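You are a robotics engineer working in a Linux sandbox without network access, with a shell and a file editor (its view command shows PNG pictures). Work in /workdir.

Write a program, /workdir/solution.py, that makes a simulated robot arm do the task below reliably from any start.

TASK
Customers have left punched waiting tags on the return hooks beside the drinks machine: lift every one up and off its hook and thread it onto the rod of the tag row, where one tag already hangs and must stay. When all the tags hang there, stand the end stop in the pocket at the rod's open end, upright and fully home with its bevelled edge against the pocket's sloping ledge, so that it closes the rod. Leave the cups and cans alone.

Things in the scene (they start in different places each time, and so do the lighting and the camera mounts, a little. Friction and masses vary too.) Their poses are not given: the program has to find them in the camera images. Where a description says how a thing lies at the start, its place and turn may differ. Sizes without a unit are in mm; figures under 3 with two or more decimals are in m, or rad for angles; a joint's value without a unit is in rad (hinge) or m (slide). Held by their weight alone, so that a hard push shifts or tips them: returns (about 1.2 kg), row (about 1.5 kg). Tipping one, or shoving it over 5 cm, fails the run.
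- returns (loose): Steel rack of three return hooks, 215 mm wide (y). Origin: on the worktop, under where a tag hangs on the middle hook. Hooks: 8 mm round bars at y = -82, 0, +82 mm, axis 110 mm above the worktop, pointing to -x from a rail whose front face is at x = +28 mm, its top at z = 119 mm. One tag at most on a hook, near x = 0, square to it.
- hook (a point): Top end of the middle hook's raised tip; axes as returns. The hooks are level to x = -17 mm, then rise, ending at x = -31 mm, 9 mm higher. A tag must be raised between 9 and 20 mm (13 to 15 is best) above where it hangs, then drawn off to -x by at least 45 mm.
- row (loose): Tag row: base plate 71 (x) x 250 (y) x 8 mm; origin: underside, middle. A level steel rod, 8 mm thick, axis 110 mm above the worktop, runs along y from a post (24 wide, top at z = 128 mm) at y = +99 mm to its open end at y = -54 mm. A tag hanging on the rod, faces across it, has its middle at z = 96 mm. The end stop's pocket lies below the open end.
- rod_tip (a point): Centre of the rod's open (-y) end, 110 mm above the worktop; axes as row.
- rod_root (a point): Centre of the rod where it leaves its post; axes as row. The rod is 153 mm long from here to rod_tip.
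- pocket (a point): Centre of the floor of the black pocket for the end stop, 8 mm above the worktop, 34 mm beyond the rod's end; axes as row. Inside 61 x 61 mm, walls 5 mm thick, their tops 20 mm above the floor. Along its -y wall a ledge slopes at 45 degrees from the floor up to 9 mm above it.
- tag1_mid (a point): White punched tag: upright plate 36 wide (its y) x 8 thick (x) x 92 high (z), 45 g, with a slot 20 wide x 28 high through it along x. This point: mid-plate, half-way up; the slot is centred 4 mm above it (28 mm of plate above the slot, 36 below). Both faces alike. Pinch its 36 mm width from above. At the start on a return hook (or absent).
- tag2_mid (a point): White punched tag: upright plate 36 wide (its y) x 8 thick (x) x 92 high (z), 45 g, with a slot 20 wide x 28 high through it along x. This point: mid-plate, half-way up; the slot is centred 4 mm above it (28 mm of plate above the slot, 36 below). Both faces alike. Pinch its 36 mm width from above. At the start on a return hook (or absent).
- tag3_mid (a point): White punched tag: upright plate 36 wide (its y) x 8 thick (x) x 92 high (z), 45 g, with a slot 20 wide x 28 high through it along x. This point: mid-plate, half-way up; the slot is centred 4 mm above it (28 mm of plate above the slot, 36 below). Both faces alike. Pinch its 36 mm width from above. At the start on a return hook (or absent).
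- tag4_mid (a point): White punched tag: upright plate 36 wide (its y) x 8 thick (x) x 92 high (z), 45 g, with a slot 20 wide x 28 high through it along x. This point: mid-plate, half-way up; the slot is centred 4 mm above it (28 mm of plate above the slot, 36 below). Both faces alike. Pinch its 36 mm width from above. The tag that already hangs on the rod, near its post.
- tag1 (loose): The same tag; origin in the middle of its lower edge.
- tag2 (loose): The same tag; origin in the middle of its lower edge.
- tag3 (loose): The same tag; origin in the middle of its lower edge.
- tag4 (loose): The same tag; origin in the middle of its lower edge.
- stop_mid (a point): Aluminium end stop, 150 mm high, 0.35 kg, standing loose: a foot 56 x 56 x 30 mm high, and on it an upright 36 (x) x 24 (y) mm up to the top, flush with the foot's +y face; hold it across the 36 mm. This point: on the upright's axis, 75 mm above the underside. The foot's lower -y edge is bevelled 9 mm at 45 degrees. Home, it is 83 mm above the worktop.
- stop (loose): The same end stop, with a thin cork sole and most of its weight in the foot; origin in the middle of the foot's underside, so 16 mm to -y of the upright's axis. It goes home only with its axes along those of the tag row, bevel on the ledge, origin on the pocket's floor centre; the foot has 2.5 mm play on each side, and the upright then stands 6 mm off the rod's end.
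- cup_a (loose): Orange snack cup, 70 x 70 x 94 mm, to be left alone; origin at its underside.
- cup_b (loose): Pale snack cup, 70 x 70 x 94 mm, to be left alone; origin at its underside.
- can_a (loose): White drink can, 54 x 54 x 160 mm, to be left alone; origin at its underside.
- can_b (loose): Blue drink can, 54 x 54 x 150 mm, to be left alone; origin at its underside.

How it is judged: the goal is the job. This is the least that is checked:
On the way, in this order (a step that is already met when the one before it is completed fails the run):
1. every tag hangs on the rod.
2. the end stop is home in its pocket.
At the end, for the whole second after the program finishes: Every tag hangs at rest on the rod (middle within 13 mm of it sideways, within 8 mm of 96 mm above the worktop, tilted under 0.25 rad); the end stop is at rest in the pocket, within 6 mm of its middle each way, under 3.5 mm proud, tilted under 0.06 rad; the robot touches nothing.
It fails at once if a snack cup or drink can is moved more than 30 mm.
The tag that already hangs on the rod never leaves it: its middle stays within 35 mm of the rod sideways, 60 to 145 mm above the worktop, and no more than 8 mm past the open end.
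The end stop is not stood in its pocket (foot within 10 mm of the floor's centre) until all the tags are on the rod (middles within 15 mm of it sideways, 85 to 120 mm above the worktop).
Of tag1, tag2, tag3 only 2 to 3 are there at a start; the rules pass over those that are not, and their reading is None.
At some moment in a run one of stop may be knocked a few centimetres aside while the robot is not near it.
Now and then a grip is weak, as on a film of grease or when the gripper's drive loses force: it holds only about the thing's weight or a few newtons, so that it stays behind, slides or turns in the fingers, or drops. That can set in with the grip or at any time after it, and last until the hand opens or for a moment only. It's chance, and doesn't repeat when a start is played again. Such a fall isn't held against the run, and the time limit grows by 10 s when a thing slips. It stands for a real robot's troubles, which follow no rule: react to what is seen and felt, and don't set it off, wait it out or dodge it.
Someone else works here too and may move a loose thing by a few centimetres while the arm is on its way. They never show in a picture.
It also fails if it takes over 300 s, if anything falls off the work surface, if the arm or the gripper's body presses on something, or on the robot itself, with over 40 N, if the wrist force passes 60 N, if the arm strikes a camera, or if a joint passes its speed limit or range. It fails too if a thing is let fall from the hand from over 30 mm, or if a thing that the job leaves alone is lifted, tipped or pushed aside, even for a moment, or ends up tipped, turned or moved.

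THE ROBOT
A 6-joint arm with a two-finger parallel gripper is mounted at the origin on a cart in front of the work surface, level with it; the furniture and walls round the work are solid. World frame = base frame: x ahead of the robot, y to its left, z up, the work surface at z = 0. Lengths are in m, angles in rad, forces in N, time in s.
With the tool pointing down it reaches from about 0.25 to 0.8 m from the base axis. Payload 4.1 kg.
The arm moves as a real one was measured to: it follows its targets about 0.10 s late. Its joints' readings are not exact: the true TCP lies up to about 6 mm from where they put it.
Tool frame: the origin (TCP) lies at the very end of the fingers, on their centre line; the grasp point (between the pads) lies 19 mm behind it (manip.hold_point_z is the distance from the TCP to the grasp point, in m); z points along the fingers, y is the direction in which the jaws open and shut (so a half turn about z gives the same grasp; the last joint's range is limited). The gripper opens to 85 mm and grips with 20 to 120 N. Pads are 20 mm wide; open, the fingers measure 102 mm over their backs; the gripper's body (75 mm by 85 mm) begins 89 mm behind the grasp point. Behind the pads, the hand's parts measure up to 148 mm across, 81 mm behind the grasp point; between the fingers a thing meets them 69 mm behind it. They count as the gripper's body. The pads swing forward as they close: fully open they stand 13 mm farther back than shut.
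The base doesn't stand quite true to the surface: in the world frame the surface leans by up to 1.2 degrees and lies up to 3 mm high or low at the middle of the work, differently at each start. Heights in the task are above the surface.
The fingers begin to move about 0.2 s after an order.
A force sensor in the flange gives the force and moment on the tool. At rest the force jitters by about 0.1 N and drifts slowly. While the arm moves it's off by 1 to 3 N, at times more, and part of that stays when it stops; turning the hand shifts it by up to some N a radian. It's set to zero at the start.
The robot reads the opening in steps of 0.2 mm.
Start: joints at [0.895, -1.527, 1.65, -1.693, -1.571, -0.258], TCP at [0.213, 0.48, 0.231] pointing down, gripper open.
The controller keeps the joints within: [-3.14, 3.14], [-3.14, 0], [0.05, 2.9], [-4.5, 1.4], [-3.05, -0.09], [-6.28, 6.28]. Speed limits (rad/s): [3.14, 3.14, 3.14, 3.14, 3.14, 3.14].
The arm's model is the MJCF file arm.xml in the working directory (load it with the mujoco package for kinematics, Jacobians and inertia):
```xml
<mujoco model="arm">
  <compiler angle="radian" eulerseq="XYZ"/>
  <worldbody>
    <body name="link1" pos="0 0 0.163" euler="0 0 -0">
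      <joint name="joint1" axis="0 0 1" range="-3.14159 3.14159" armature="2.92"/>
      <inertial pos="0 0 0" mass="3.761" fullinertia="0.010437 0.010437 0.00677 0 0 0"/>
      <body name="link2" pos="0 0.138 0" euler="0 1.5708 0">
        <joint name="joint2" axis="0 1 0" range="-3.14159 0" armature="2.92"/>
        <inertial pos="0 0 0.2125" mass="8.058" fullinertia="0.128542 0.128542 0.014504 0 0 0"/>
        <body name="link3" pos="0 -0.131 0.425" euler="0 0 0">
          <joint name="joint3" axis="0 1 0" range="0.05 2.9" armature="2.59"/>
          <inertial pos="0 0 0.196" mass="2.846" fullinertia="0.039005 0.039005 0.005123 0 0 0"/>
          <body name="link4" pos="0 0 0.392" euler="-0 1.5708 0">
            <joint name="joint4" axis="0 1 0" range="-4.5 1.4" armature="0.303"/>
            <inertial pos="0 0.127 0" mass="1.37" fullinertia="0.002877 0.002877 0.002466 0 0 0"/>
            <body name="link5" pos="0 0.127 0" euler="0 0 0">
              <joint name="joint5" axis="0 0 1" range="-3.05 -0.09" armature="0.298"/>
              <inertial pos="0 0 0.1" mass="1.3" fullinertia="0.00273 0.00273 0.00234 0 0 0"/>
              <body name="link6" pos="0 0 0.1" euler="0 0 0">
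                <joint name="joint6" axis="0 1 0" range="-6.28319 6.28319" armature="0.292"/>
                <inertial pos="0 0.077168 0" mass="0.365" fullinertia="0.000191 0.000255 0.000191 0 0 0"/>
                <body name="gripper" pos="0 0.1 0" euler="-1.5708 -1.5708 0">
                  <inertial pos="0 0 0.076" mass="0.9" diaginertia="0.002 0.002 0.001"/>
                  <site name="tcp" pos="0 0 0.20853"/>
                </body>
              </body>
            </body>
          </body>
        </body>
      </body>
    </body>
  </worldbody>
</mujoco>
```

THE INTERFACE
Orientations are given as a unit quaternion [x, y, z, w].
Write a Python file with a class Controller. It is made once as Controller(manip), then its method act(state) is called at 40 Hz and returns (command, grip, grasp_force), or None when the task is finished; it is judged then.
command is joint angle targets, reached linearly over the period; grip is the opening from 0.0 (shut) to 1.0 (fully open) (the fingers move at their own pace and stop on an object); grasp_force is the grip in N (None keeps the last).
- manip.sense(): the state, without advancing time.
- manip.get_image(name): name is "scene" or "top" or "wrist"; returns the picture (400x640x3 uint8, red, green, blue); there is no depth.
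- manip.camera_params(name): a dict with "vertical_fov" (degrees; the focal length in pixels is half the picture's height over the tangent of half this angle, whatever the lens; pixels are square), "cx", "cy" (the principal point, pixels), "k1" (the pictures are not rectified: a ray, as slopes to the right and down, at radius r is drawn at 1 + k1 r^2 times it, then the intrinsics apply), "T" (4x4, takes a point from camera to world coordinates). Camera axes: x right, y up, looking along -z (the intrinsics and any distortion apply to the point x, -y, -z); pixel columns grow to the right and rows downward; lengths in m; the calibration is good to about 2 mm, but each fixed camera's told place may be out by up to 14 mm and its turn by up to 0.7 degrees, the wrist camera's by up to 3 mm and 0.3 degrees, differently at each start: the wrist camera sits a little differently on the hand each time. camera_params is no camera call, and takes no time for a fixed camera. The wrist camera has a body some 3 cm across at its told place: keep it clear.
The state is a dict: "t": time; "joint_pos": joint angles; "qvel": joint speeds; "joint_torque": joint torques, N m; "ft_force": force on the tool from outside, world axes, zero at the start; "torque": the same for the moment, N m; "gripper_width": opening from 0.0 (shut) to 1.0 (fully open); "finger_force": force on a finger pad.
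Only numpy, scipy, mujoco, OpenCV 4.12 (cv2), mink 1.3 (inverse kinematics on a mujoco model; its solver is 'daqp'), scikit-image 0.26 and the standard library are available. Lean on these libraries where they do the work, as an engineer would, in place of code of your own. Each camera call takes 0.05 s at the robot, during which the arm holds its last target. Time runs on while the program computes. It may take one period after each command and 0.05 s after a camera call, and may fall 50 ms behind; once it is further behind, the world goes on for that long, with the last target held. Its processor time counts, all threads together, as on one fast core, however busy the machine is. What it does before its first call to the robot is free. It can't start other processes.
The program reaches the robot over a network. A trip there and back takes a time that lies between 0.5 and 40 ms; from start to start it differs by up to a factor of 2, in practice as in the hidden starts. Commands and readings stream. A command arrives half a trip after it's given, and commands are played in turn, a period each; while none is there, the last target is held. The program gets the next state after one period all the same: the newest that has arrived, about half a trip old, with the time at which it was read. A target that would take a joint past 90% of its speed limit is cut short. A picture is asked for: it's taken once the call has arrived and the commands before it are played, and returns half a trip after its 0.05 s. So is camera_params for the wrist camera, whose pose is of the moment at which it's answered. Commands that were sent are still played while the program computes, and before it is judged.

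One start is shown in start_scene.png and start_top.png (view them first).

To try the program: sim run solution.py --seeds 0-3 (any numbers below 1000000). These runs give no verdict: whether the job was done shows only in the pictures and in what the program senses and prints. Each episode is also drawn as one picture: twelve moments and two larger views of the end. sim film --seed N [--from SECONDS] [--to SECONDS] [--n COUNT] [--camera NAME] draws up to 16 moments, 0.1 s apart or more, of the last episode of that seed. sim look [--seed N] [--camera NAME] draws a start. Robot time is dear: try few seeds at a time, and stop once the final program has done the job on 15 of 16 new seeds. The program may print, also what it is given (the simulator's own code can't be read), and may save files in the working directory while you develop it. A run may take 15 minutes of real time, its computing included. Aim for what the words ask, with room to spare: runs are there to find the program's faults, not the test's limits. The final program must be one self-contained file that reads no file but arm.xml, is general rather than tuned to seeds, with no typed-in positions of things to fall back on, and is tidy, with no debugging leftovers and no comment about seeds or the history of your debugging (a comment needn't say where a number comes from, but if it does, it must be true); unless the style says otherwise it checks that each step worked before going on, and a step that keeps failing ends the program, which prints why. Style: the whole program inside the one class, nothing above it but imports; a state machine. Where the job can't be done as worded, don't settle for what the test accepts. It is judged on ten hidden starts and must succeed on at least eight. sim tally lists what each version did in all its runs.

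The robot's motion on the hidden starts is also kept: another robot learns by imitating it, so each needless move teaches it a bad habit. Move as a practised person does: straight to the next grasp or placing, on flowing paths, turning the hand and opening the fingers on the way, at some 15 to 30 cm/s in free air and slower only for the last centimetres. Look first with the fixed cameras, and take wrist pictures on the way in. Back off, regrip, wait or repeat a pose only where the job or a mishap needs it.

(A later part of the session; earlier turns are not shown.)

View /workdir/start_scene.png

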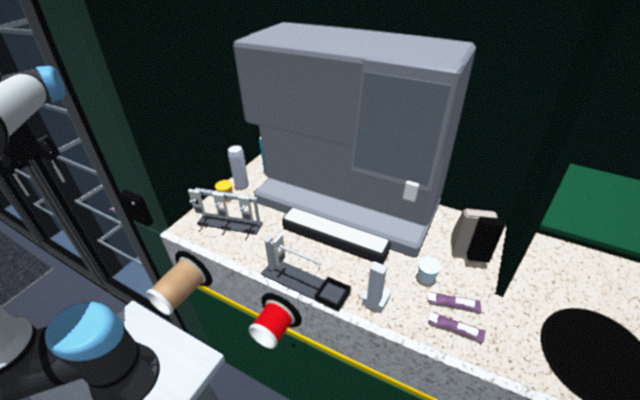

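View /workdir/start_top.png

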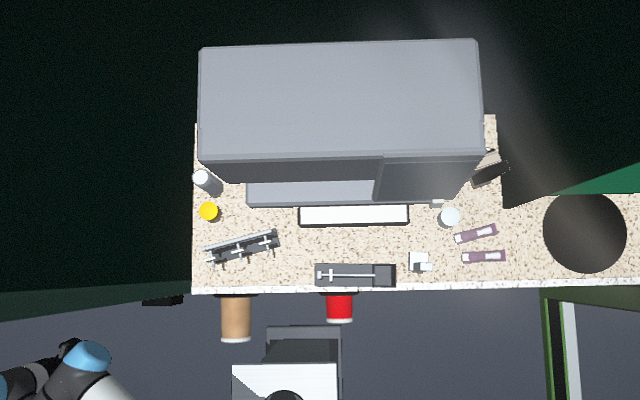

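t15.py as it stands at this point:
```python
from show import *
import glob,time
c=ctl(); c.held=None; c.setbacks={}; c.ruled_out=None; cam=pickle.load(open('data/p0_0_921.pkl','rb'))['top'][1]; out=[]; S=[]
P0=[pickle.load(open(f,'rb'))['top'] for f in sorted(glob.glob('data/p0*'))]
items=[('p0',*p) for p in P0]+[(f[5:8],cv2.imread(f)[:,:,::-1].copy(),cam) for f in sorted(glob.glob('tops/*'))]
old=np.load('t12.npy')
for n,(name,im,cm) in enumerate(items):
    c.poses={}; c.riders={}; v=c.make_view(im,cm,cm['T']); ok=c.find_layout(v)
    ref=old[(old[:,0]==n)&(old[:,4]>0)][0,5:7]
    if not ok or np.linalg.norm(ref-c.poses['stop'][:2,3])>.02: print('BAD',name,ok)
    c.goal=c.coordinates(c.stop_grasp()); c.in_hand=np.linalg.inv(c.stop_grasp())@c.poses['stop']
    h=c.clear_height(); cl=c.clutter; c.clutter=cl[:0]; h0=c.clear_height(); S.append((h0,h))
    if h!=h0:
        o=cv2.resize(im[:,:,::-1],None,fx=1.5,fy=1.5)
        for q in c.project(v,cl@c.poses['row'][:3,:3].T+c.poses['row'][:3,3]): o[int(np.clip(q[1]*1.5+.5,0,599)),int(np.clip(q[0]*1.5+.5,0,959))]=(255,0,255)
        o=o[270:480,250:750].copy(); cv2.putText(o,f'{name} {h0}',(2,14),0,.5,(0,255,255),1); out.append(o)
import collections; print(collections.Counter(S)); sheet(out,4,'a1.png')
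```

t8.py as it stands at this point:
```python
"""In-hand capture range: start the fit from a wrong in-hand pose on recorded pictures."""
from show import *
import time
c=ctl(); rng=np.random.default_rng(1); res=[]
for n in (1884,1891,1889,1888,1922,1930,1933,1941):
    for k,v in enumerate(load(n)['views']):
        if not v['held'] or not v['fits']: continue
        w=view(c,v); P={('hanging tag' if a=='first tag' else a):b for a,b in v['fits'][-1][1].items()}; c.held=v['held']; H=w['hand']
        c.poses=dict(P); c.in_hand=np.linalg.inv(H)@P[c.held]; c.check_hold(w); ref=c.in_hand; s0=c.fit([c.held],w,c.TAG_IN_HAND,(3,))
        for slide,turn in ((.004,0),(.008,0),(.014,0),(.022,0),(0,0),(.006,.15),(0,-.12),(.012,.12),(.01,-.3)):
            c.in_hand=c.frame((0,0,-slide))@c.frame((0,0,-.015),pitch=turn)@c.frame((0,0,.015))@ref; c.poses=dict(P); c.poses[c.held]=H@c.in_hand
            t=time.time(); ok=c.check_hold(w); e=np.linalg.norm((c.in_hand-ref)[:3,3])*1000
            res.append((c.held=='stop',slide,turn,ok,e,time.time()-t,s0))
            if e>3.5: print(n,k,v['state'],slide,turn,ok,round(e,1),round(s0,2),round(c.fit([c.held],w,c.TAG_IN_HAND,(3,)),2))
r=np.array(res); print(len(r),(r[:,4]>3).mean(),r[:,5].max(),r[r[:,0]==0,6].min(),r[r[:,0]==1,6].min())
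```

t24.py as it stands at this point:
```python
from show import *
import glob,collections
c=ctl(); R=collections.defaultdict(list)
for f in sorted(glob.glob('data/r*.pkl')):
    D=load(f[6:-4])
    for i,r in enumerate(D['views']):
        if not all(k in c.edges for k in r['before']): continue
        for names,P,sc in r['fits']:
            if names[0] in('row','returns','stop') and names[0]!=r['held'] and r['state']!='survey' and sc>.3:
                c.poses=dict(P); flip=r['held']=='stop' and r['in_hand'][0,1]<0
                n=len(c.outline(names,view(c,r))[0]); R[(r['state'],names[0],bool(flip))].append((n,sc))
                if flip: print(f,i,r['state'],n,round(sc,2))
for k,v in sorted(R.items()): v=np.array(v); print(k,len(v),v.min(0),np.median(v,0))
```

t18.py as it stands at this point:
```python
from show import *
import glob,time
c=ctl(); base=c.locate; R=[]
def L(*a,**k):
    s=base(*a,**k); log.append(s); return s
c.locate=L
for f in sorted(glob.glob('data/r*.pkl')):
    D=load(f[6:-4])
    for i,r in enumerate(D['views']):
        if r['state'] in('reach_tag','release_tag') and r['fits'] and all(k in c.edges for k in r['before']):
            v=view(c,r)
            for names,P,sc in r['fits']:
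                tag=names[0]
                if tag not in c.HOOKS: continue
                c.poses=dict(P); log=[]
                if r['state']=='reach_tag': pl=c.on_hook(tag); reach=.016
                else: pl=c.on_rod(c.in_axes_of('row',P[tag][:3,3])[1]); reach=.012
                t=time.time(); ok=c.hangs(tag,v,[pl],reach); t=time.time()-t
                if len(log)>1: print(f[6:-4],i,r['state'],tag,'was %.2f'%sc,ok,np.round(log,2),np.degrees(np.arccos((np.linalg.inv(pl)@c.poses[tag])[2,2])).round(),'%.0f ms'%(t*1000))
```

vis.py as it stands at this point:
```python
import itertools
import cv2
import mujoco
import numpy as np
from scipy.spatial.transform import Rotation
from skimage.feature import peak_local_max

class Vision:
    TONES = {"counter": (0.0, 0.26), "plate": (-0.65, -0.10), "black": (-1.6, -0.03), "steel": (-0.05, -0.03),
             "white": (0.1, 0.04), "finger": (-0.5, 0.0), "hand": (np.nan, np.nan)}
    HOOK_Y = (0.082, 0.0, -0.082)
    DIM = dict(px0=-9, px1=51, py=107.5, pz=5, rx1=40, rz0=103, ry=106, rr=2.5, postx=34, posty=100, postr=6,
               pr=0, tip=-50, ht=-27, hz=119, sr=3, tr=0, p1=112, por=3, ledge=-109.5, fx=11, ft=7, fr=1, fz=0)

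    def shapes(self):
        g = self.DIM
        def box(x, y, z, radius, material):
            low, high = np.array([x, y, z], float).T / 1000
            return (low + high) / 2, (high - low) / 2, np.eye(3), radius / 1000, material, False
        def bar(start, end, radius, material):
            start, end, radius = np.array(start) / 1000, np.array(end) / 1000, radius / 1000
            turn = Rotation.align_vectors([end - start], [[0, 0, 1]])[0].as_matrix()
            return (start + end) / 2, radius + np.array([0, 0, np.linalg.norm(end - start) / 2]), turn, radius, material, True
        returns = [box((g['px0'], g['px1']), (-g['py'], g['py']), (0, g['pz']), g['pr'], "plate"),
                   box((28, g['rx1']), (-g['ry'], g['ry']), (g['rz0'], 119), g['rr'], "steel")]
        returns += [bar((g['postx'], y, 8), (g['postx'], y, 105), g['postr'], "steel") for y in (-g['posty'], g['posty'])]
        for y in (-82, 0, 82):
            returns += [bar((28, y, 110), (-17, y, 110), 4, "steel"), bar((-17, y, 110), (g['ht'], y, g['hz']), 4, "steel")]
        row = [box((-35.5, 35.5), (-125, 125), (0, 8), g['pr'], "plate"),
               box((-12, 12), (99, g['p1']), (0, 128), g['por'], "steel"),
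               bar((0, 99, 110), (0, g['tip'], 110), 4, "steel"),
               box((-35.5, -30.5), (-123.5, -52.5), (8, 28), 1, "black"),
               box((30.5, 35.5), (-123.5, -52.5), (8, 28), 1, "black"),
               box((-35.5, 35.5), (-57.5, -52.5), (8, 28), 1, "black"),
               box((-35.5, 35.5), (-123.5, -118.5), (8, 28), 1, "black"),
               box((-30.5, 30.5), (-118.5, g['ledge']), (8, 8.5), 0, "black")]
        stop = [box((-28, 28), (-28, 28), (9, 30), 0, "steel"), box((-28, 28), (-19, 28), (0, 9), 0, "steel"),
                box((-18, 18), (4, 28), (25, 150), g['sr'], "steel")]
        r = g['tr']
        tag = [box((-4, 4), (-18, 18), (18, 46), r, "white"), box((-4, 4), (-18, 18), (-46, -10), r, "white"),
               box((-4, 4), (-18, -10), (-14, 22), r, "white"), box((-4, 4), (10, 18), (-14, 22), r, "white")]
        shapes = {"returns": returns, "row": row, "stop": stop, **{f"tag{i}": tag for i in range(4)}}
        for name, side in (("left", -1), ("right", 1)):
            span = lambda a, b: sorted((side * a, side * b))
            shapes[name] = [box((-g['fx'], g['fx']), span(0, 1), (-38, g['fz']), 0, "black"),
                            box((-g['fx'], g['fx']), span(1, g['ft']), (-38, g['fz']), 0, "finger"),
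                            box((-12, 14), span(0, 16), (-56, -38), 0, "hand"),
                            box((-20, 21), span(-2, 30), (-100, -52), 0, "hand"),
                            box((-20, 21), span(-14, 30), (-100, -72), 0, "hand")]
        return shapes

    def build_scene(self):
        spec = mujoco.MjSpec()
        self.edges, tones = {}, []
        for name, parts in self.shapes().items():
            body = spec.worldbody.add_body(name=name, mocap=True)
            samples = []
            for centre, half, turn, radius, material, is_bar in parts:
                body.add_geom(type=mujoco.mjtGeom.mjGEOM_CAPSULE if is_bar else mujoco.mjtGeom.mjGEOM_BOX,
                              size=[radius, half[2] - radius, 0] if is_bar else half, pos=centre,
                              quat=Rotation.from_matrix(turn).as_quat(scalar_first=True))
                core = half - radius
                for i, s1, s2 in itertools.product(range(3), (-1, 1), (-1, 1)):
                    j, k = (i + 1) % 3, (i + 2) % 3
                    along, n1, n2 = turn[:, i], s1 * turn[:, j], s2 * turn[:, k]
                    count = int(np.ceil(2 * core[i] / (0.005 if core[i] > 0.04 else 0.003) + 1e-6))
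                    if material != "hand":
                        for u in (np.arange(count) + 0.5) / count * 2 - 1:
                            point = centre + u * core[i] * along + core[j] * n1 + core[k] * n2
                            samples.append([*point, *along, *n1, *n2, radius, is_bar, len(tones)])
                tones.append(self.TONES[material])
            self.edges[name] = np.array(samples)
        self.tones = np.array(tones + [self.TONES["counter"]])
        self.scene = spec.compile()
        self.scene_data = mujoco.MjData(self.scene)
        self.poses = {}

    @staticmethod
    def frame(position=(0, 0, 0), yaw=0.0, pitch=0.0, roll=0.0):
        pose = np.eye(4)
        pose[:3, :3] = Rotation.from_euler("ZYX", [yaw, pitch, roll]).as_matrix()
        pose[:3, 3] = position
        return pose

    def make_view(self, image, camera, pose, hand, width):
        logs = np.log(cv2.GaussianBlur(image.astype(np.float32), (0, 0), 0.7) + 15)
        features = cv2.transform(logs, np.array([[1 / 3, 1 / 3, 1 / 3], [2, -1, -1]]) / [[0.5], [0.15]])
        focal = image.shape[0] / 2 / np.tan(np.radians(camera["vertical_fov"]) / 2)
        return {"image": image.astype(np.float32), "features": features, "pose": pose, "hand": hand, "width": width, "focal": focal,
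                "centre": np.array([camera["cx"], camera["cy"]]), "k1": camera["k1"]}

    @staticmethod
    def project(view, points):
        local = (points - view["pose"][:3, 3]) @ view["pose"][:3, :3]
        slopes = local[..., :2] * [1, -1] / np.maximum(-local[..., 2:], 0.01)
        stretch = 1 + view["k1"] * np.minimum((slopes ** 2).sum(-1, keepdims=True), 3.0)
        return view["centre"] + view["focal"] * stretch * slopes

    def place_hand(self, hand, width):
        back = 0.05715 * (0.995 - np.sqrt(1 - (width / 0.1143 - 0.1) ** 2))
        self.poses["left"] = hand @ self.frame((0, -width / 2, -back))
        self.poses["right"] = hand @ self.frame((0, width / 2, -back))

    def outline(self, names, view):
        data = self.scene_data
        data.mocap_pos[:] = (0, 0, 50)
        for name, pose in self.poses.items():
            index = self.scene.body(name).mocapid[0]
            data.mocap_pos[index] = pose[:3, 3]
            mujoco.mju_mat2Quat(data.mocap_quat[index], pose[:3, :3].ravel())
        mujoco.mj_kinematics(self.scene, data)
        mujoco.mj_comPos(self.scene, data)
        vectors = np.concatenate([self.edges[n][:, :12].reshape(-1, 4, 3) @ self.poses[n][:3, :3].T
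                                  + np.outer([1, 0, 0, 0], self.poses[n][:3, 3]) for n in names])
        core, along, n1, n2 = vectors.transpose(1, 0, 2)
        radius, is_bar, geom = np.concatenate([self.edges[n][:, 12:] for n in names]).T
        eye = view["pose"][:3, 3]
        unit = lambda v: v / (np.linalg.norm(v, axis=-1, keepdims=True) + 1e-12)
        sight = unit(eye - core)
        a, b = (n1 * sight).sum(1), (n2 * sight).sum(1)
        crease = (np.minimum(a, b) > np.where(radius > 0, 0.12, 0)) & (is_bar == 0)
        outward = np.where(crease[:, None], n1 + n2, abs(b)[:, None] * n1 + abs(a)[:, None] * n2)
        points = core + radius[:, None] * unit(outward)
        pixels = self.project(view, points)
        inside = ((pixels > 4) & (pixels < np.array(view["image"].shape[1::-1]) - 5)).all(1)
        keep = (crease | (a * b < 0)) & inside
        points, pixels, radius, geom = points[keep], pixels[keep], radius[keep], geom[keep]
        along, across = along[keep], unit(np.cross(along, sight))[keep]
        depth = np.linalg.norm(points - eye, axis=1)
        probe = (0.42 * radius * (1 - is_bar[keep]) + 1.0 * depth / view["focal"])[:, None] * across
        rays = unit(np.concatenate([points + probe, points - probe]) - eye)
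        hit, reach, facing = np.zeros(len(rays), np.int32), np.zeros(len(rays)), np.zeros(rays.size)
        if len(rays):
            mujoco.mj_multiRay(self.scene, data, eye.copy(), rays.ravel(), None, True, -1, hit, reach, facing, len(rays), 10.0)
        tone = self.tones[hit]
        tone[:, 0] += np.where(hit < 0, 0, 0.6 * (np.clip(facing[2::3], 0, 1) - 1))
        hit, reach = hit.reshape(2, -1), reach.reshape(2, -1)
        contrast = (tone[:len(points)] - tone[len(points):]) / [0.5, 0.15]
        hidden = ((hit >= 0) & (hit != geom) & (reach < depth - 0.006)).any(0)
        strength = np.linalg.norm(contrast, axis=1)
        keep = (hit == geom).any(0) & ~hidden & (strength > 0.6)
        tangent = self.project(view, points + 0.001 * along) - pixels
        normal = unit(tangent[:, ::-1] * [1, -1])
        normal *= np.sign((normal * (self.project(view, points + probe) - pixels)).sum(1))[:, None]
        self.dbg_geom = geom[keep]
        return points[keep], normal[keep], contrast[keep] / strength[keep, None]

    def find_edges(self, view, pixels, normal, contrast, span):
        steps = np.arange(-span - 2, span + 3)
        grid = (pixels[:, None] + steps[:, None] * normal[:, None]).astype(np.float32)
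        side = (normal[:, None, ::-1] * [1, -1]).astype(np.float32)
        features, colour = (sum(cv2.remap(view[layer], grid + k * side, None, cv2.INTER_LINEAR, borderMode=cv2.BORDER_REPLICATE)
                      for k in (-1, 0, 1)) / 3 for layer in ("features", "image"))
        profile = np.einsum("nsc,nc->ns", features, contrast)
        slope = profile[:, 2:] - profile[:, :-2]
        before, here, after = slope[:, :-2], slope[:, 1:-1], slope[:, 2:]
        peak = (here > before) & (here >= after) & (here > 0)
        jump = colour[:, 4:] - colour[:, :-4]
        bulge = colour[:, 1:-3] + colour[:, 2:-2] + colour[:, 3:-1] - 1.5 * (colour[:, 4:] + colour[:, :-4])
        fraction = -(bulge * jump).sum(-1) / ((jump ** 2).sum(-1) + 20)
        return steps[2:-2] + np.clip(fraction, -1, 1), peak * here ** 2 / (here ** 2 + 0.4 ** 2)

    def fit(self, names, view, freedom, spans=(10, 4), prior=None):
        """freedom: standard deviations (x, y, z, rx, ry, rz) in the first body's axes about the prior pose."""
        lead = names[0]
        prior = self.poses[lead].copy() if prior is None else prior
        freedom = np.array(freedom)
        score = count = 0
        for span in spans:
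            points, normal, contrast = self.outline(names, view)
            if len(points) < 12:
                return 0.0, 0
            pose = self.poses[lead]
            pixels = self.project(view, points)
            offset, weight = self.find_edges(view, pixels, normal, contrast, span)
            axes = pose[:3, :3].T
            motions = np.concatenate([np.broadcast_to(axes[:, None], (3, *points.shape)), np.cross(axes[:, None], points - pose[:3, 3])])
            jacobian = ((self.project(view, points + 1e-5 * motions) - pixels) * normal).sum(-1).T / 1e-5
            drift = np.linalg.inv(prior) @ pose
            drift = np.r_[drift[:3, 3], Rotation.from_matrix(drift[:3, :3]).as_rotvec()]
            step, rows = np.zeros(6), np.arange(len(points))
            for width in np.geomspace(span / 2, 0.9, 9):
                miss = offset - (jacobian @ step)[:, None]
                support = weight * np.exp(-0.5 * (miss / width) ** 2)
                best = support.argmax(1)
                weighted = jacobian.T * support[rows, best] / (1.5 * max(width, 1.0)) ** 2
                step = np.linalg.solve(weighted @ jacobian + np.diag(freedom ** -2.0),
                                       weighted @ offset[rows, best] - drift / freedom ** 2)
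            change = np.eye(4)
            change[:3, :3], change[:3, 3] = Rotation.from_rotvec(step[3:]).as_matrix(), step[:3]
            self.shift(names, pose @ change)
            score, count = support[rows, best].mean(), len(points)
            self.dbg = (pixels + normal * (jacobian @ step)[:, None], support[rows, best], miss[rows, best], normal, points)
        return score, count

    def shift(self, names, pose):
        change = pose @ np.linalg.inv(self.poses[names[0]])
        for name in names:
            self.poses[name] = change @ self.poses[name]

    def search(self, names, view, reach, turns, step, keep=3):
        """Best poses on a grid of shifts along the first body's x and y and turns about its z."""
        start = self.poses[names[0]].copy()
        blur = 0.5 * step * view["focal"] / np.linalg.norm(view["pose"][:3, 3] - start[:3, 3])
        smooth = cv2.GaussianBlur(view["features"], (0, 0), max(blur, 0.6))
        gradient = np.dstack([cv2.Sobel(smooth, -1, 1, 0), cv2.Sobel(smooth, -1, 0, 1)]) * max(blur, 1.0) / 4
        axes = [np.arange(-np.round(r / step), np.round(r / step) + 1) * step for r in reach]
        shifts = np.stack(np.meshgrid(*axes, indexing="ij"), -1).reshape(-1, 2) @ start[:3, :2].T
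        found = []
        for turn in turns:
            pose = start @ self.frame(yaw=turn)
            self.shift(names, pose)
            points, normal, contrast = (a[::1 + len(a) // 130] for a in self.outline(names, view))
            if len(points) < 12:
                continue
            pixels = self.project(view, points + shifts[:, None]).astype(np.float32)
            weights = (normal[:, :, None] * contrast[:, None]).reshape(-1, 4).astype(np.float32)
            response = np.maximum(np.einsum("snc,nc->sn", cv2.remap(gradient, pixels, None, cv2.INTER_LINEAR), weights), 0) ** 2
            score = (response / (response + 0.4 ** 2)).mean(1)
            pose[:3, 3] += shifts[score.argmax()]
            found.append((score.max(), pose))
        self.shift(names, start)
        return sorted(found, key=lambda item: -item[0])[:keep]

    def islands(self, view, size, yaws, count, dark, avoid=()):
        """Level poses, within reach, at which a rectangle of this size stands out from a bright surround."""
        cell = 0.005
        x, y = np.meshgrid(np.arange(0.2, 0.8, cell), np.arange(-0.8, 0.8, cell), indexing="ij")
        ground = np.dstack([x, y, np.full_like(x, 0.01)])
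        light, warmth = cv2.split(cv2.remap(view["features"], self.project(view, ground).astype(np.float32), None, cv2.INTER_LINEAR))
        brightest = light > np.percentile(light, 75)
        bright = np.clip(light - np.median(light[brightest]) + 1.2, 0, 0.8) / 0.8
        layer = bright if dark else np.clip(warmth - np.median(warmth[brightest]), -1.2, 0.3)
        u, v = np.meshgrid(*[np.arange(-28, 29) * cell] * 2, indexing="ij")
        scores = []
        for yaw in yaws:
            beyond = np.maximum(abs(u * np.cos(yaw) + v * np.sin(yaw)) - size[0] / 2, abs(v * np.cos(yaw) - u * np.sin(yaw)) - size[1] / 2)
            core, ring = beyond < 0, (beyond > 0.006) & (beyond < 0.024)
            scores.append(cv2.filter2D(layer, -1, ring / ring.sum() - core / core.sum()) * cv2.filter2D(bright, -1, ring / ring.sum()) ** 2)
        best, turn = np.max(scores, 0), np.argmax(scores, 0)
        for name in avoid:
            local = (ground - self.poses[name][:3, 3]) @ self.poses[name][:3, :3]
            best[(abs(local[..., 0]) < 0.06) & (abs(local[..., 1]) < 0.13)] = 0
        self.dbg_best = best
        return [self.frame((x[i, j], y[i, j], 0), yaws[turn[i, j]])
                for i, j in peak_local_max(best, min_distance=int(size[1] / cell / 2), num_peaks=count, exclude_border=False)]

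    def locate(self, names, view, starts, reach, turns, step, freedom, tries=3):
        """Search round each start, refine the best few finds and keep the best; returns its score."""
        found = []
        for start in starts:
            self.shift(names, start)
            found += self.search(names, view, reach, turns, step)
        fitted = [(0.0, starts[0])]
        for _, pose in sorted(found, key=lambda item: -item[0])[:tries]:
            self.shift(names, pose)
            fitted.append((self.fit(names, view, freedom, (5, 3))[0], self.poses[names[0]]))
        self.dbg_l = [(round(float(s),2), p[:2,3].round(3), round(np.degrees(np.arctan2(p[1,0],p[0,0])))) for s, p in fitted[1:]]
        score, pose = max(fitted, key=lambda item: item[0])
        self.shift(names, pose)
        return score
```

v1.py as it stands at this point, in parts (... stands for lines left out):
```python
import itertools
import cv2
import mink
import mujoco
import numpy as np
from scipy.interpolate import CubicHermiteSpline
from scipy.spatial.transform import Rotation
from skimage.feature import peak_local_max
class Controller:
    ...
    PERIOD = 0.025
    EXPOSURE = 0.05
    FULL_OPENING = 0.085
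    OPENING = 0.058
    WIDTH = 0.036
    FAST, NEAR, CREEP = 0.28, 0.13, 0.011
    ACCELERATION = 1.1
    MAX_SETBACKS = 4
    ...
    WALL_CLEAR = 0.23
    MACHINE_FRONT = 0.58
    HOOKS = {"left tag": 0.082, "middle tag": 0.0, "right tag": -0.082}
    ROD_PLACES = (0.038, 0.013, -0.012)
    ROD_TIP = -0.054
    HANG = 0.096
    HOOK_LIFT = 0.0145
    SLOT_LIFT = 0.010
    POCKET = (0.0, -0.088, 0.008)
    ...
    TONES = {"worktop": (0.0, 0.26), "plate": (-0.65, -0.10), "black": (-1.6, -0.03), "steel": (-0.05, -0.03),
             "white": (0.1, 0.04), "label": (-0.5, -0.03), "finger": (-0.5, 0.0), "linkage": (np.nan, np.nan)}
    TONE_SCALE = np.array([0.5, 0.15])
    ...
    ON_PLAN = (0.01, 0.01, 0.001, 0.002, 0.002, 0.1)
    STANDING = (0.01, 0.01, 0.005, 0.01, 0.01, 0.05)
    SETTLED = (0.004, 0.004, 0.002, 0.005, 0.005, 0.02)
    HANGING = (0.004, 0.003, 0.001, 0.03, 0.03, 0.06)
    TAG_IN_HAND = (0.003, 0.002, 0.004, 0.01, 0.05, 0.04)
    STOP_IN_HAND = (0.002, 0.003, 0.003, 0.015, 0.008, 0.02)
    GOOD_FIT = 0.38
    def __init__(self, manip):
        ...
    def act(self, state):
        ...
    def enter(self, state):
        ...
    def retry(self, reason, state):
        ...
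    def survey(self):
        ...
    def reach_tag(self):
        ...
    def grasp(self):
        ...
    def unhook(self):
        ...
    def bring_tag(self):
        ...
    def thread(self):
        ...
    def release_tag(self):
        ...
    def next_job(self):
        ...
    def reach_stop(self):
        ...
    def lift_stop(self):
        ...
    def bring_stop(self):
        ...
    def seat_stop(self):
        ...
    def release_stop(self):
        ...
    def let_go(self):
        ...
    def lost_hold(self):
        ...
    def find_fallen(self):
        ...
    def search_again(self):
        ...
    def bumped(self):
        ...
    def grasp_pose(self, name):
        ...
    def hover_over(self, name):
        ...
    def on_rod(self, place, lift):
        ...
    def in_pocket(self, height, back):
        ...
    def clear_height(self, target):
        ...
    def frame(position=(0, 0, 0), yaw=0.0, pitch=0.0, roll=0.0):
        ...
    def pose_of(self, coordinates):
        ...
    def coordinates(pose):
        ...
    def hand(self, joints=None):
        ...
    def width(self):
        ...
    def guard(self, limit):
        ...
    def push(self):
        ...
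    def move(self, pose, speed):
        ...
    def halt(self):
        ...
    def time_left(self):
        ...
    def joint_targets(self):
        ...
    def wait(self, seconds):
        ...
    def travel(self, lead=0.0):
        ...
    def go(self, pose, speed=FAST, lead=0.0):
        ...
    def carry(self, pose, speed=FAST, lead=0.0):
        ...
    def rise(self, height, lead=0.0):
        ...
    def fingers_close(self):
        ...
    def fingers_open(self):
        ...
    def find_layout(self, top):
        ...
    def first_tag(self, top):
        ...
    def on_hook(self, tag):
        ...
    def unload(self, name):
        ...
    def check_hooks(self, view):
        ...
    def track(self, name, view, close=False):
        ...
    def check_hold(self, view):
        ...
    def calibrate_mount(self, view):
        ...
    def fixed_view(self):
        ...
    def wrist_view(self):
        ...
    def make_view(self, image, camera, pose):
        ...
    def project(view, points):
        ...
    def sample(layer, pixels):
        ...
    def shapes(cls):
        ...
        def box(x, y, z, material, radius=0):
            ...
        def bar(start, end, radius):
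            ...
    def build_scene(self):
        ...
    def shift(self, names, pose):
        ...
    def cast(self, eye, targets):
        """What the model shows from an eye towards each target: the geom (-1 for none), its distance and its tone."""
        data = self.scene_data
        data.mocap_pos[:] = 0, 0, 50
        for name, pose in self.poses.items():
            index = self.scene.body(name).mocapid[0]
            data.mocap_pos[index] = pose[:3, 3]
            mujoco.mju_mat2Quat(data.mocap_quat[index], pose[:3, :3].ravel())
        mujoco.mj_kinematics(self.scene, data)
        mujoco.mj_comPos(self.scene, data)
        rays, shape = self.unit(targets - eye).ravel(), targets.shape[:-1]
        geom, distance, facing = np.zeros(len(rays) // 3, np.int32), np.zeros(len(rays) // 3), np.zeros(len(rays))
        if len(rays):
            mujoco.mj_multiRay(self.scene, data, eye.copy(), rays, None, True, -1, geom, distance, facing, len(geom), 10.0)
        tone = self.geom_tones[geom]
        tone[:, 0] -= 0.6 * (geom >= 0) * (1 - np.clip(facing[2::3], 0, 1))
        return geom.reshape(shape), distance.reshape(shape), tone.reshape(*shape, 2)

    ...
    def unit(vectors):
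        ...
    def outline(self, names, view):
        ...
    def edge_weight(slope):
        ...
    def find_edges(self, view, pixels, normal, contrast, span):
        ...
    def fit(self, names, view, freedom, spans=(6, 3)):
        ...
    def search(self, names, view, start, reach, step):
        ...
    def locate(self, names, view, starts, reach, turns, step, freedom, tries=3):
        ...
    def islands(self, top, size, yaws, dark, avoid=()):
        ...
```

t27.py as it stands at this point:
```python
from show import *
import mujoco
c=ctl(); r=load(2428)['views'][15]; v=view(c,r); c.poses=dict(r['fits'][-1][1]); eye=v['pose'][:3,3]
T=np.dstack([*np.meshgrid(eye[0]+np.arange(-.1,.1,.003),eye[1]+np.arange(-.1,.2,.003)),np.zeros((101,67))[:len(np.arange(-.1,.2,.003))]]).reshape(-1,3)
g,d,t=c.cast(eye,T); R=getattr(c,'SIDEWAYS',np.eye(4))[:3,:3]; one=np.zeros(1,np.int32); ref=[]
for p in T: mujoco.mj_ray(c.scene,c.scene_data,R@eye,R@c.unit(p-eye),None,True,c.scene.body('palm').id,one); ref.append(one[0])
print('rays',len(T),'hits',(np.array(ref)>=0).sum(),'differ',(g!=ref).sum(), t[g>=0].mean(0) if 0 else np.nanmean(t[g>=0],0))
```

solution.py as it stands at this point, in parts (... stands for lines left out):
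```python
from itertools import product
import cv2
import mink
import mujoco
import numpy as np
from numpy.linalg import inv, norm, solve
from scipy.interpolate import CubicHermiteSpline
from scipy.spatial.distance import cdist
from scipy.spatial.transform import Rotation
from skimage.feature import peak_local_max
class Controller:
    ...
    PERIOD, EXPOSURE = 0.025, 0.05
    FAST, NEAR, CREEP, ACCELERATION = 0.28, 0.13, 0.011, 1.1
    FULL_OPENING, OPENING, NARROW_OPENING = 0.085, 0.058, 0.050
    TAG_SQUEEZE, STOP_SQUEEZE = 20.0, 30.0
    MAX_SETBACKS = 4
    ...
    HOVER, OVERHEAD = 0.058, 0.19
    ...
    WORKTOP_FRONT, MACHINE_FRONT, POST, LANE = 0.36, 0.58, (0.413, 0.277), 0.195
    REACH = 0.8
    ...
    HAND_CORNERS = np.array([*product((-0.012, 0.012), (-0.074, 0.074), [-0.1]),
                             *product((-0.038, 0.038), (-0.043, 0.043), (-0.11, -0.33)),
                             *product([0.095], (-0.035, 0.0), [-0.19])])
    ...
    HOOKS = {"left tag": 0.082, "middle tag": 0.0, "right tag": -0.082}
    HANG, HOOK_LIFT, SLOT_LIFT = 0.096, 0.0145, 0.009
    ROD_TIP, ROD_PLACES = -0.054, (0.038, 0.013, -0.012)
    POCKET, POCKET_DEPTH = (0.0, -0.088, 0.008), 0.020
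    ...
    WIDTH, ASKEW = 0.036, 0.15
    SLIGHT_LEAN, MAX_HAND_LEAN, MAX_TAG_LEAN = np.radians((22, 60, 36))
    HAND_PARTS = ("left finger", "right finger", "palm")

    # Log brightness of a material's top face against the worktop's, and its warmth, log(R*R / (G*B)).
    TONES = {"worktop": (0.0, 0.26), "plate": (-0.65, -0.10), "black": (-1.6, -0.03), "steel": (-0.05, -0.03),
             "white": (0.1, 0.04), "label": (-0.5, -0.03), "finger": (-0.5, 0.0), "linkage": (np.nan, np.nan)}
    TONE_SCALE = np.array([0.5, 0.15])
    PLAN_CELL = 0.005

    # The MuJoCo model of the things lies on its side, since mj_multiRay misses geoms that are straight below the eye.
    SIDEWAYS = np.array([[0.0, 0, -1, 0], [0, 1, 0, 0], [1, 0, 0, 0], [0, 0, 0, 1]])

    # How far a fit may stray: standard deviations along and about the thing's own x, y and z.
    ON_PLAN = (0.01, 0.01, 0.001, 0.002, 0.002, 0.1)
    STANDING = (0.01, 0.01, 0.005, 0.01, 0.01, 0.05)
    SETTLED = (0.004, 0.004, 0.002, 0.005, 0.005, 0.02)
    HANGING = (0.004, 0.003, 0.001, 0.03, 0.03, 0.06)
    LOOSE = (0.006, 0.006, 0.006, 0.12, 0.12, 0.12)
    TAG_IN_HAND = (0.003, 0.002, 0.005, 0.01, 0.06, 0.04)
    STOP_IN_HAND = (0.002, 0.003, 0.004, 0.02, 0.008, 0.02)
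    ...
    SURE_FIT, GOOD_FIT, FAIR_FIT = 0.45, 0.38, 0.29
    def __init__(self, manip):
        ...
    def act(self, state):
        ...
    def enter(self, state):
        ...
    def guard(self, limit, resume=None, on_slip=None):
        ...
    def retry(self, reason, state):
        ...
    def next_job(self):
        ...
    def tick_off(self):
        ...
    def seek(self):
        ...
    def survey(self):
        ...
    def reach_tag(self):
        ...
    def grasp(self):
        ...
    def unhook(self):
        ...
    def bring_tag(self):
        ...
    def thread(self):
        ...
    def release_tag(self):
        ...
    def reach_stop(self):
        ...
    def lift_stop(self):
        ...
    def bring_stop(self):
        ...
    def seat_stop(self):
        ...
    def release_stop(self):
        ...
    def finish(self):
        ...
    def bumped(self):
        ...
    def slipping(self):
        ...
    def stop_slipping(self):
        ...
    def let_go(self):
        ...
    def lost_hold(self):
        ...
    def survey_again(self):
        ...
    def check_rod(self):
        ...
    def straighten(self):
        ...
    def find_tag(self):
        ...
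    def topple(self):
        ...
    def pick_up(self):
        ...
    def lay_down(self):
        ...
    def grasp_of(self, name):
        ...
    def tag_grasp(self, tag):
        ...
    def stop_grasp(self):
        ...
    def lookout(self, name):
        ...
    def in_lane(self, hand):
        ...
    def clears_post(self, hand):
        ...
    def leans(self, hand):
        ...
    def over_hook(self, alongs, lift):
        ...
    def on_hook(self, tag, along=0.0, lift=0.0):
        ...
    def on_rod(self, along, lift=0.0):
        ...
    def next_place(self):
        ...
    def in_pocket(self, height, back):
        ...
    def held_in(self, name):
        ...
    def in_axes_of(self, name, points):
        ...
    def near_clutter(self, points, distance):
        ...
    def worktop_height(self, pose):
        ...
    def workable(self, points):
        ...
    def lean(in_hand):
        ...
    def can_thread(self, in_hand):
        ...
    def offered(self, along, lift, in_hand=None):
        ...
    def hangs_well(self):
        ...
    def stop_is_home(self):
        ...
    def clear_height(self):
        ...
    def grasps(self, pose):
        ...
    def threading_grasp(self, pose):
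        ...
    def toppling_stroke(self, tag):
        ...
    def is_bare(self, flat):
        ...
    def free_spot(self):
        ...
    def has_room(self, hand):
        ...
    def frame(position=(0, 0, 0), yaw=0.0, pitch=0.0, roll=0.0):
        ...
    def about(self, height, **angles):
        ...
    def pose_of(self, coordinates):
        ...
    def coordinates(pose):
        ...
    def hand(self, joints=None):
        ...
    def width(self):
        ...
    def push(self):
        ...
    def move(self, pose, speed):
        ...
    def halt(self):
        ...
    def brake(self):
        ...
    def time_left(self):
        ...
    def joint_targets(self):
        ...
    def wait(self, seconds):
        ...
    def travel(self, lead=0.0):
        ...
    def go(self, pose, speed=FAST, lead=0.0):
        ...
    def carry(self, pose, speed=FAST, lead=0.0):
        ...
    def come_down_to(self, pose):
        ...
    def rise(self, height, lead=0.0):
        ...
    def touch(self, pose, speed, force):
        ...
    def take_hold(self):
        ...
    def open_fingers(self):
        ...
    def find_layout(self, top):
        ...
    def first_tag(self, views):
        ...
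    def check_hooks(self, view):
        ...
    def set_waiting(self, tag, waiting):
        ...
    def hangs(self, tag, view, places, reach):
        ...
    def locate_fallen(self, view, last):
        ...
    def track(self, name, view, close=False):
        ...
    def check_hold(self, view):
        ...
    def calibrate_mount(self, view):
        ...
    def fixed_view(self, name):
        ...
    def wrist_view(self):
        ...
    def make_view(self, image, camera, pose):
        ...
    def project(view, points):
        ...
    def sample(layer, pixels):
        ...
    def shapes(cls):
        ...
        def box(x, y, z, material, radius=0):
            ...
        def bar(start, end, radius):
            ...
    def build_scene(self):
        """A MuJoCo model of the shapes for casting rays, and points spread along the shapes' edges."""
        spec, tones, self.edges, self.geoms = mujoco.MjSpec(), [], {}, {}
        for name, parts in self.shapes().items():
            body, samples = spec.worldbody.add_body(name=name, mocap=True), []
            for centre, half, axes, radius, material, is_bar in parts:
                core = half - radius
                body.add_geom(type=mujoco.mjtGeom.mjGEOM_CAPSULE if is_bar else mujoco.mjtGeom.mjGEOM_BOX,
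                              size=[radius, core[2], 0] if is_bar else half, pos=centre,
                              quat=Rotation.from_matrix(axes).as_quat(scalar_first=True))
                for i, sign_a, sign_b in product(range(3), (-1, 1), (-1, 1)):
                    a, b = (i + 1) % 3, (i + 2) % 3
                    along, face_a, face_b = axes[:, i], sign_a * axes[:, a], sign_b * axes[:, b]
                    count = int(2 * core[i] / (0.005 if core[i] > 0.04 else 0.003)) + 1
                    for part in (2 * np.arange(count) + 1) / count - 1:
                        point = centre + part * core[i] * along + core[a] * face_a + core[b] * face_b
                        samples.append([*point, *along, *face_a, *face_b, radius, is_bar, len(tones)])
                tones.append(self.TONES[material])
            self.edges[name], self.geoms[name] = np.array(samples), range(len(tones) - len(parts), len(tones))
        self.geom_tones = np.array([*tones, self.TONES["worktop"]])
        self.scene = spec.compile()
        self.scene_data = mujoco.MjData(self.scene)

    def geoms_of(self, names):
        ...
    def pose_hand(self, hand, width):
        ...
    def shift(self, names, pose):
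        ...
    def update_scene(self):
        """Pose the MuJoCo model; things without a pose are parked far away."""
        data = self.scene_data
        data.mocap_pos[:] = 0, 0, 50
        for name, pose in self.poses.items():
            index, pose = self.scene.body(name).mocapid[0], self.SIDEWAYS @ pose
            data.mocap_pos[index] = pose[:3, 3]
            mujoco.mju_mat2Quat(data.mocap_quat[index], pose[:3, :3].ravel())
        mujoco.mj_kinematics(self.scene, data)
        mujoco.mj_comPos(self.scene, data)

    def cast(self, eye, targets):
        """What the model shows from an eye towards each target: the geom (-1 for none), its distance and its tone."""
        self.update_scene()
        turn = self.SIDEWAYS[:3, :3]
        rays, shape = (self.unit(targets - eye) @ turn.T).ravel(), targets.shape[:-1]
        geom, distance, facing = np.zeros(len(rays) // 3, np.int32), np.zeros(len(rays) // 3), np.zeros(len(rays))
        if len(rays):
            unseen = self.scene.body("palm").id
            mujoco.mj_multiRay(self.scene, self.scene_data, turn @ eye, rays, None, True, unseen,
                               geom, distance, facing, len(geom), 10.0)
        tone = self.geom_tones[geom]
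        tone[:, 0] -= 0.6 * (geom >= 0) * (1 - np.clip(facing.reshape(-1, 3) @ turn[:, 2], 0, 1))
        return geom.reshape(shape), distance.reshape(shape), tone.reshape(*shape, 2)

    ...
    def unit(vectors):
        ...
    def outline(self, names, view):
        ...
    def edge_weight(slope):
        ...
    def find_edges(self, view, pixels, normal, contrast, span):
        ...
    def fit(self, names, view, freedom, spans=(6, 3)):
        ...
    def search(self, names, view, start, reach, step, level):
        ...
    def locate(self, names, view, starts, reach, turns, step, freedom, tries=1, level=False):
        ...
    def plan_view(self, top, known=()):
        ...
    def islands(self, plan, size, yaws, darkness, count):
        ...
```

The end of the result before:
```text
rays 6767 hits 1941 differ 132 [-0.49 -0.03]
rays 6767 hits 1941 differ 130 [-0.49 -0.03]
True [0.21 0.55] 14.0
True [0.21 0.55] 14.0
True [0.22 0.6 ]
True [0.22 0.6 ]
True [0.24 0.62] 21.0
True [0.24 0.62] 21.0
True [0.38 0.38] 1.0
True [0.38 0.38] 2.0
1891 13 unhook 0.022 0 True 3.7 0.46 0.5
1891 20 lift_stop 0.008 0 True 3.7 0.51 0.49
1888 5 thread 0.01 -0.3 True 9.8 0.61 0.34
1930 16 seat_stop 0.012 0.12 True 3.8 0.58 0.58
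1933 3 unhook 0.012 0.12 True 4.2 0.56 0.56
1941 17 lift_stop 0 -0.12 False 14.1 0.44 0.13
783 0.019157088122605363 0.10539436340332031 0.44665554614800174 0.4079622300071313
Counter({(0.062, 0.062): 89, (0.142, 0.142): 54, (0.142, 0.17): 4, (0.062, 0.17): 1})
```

```bash
cd /workdir && cat >> t27.py <<'E'
import collections,time
ref=np.array(ref); bad=g!=ref; print(collections.Counter(zip(g[bad].tolist(),ref[bad].tolist()))); print((T[bad]-eye).min(0),(T[bad]-eye).max(0)); print({k:v for k,v in c.geoms.items()}, mujoco.__version__)
im=np.stack([(g>=0)*255,(ref>=0)*255,bad*255],-1).reshape(-1,67,3).astype(np.uint8); cv2.imwrite('a0.png',cv2.resize(im,None,fx=6,fy=6,interpolation=0))
t=time.time(); c.cast(eye,T); print((time.time()-t)/len(T)*1e6,'us'); e=R@eye; D=c.unit(T-eye)@R.T; t=time.time()
for d in D: mujoco.mj_ray(c.scene,c.scene_data,e,d,None,True,3,one)
print((time.time()-t)/len(T)*1e6,'us')
E
python3 t27.py
```

```text
rays 6767 hits 1941 differ 130 [-0.49 -0.03]
Counter({(-1, 36): 47, (-1, 33): 42, (-1, 30): 19, (-1, 35): 12, (-1, 34): 10})
[-0.06  0.03 -0.34] [ 0.02  0.05 -0.34]
{'left tag': range(0, 5), 'middle tag': range(5, 10), 'right tag': range(10, 15), 'hanging tag': range(15, 20), 'returns': range(20, 30), 'row': range(30, 38), 'stop': range(38, 41), 'left finger': range(41, 46), 'right finger': range(46, 51), 'palm': range(51, 53)} 3.10.0
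0.24010974088623444 us
1.3281257215623616 us
```

```bash
cd /workdir && python3 - <<'E'
s=open('/workdir/solution.py').read()
def rep(a,b,n=1):
    global s
    assert s.count(a)==n,(a,s.count(a))
    s=s.replace(a,b)
def cut(a,b,new):
    global s
    i=s.index(a); j=s.index(b,i); s=s[:i]+new+s[j:]
cut('''
    # The MuJoCo model of the things lies''','''
    # How far a fit''','')
rep('''            index, pose = self.scene.body(name).mocapid[0], self.SIDEWAYS @ pose
''','''            index = self.scene.body(name).mocapid[0]
''')
rep('''        turn = self.SIDEWAYS[:3, :3]
        rays, shape = (self.unit(targets - eye) @ turn.T).ravel(), targets.shape[:-1]
''','''        rays, shape = self.unit(targets - eye).ravel(), targets.shape[:-1]
''')
cut('''            unseen = self.scene''','''        tone = self.geom_tones''','''            seen = np.array([1, 0, 0, 0, 0, 0], np.uint8)
            mujoco.mj_multiRay(self.scene, self.scene_data, eye.copy(), rays, seen, True, -1,
                               geom, distance, facing, len(geom), 10.0)
''')
rep("np.clip(facing.reshape(-1, 3) @ turn[:, 2], 0, 1)","np.clip(facing[2::3], 0, 1)")
cut('''                body.add_geom(''','''                for i, sign_a''','''                piece = body.add_body(pos=centre, quat=Rotation.from_matrix(axes).as_quat(scalar_first=True))
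                piece.add_geom(type=mujoco.mjtGeom.mjGEOM_CAPSULE if is_bar else mujoco.mjtGeom.mjGEOM_BOX,
                               size=[radius, core[2], 0] if is_bar else half, group=int(name == "palm"))
''')
rep('''        """A MuJoCo model of the shapes for casting rays, and points spread along the shapes' edges."""''','''        """A MuJoCo model of the shapes for casting rays, and points spread along the shapes' edges.

        Each shape is a body of its own, as mj_multiRay misses the far ends of a body made of several.
        Rays pass through the palm, which has the camera inside it.
        """''')
open('/workdir/solution.py','w').write(s)
E
sed -i "s/,None,True,c.scene.body('palm').id,one)/,np.array([1,0,0,0,0,0],np.uint8),True,-1,one)/; /^import collections/,\$d" t27.py; python3 t27.py; python3 t15.py & python3 t8.py & python3 t24.py | tail -22 & python3 t18.py | awk '{print $8,$9,$10,$11}' | sort | grep False | tail -4; wait; python3 show.py 2428 14 15 16
```

View /workdir/a0.png

```text
rays 6767 hits 1941 differ 0 [-0.56 -0.03]
data/r6420.pkl 25 seat_stop 210 0.42
data/r6420.pkl 26 seat_stop 206 0.42
data/r6420.pkl 27 seat_stop 187 0.55
('bring_stop', 'row', False) 5 [207.     0.63] [279.     0.75]
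('bring_stop', 'row', True) 1 [161.     0.39] [161.     0.39]
('bring_tag', 'row', False) 45 [99.    0.53] [376.     0.69]
('check_rod', 'row', False) 6 [455.     0.67] [457.     0.69]
('find_tag', 'returns', False) 48 [224.     0.57] [338.     0.67]
('find_tag', 'row', False) 47 [253.     0.61] [416.     0.72]
('find_tag', 'stop', False) 9 [162.    0.5] [183.     0.56]
('reach_stop', 'stop', False) 17 [142.     0.42] [152.     0.64]
('reach_tag', 'returns', False) 63 [249.     0.44] [343.     0.57]
('release_stop', 'row', False) 14 [157.     0.47] [192.     0.72]
('release_stop', 'stop', False) 14 [87.    0.45] [125.     0.66]
('seat_stop', 'row', False) 16 [165.     0.53] [193.5    0.75]
('seat_stop', 'row', True) 6 [151.     0.42] [188.5    0.53]
('survey_again', 'returns', False) 3 [301.     0.64] [370.     0.69]
('survey_again', 'returns', True) 1 [409.     0.78] [409.     0.78]
('survey_again', 'row', False) 3 [333.    0.7] [419.    0.7]
('survey_again', 'row', True) 1 [295.     0.72] [295.     0.72]
('survey_again', 'stop', False) 3 [37.    0.62] [165.     0.68]
('thread', 'row', False) 45 [125.     0.53] [257.     0.71]
False [0.23 0.26] 1.0
False [0.24 0.24] 0.0
False [0.26 0.26] 0.0
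False [0.28 0.28] 0.0
1891 8 unhook 0.022 0 True 3.5 0.45 0.51
1891 13 unhook 0.022 0 True 3.7 0.45 0.5
1891 20 lift_stop 0.008 0 True 3.7 0.51 0.49
1930 16 seat_stop 0.012 0.12 True 3.8 0.58 0.58
1933 3 unhook 0.012 0.12 True 4.2 0.56 0.56
1941 17 lift_stop 0 -0.12 False 14.1 0.44 0.13
783 0.01532567049808429 0.11182355880737305 0.440063931919821 0.4440166655212252
Counter({(0.062, 0.062): 88, (0.142, 0.142): 54, (0.142, 0.17): 4, (0.062, 0.17): 2})
```

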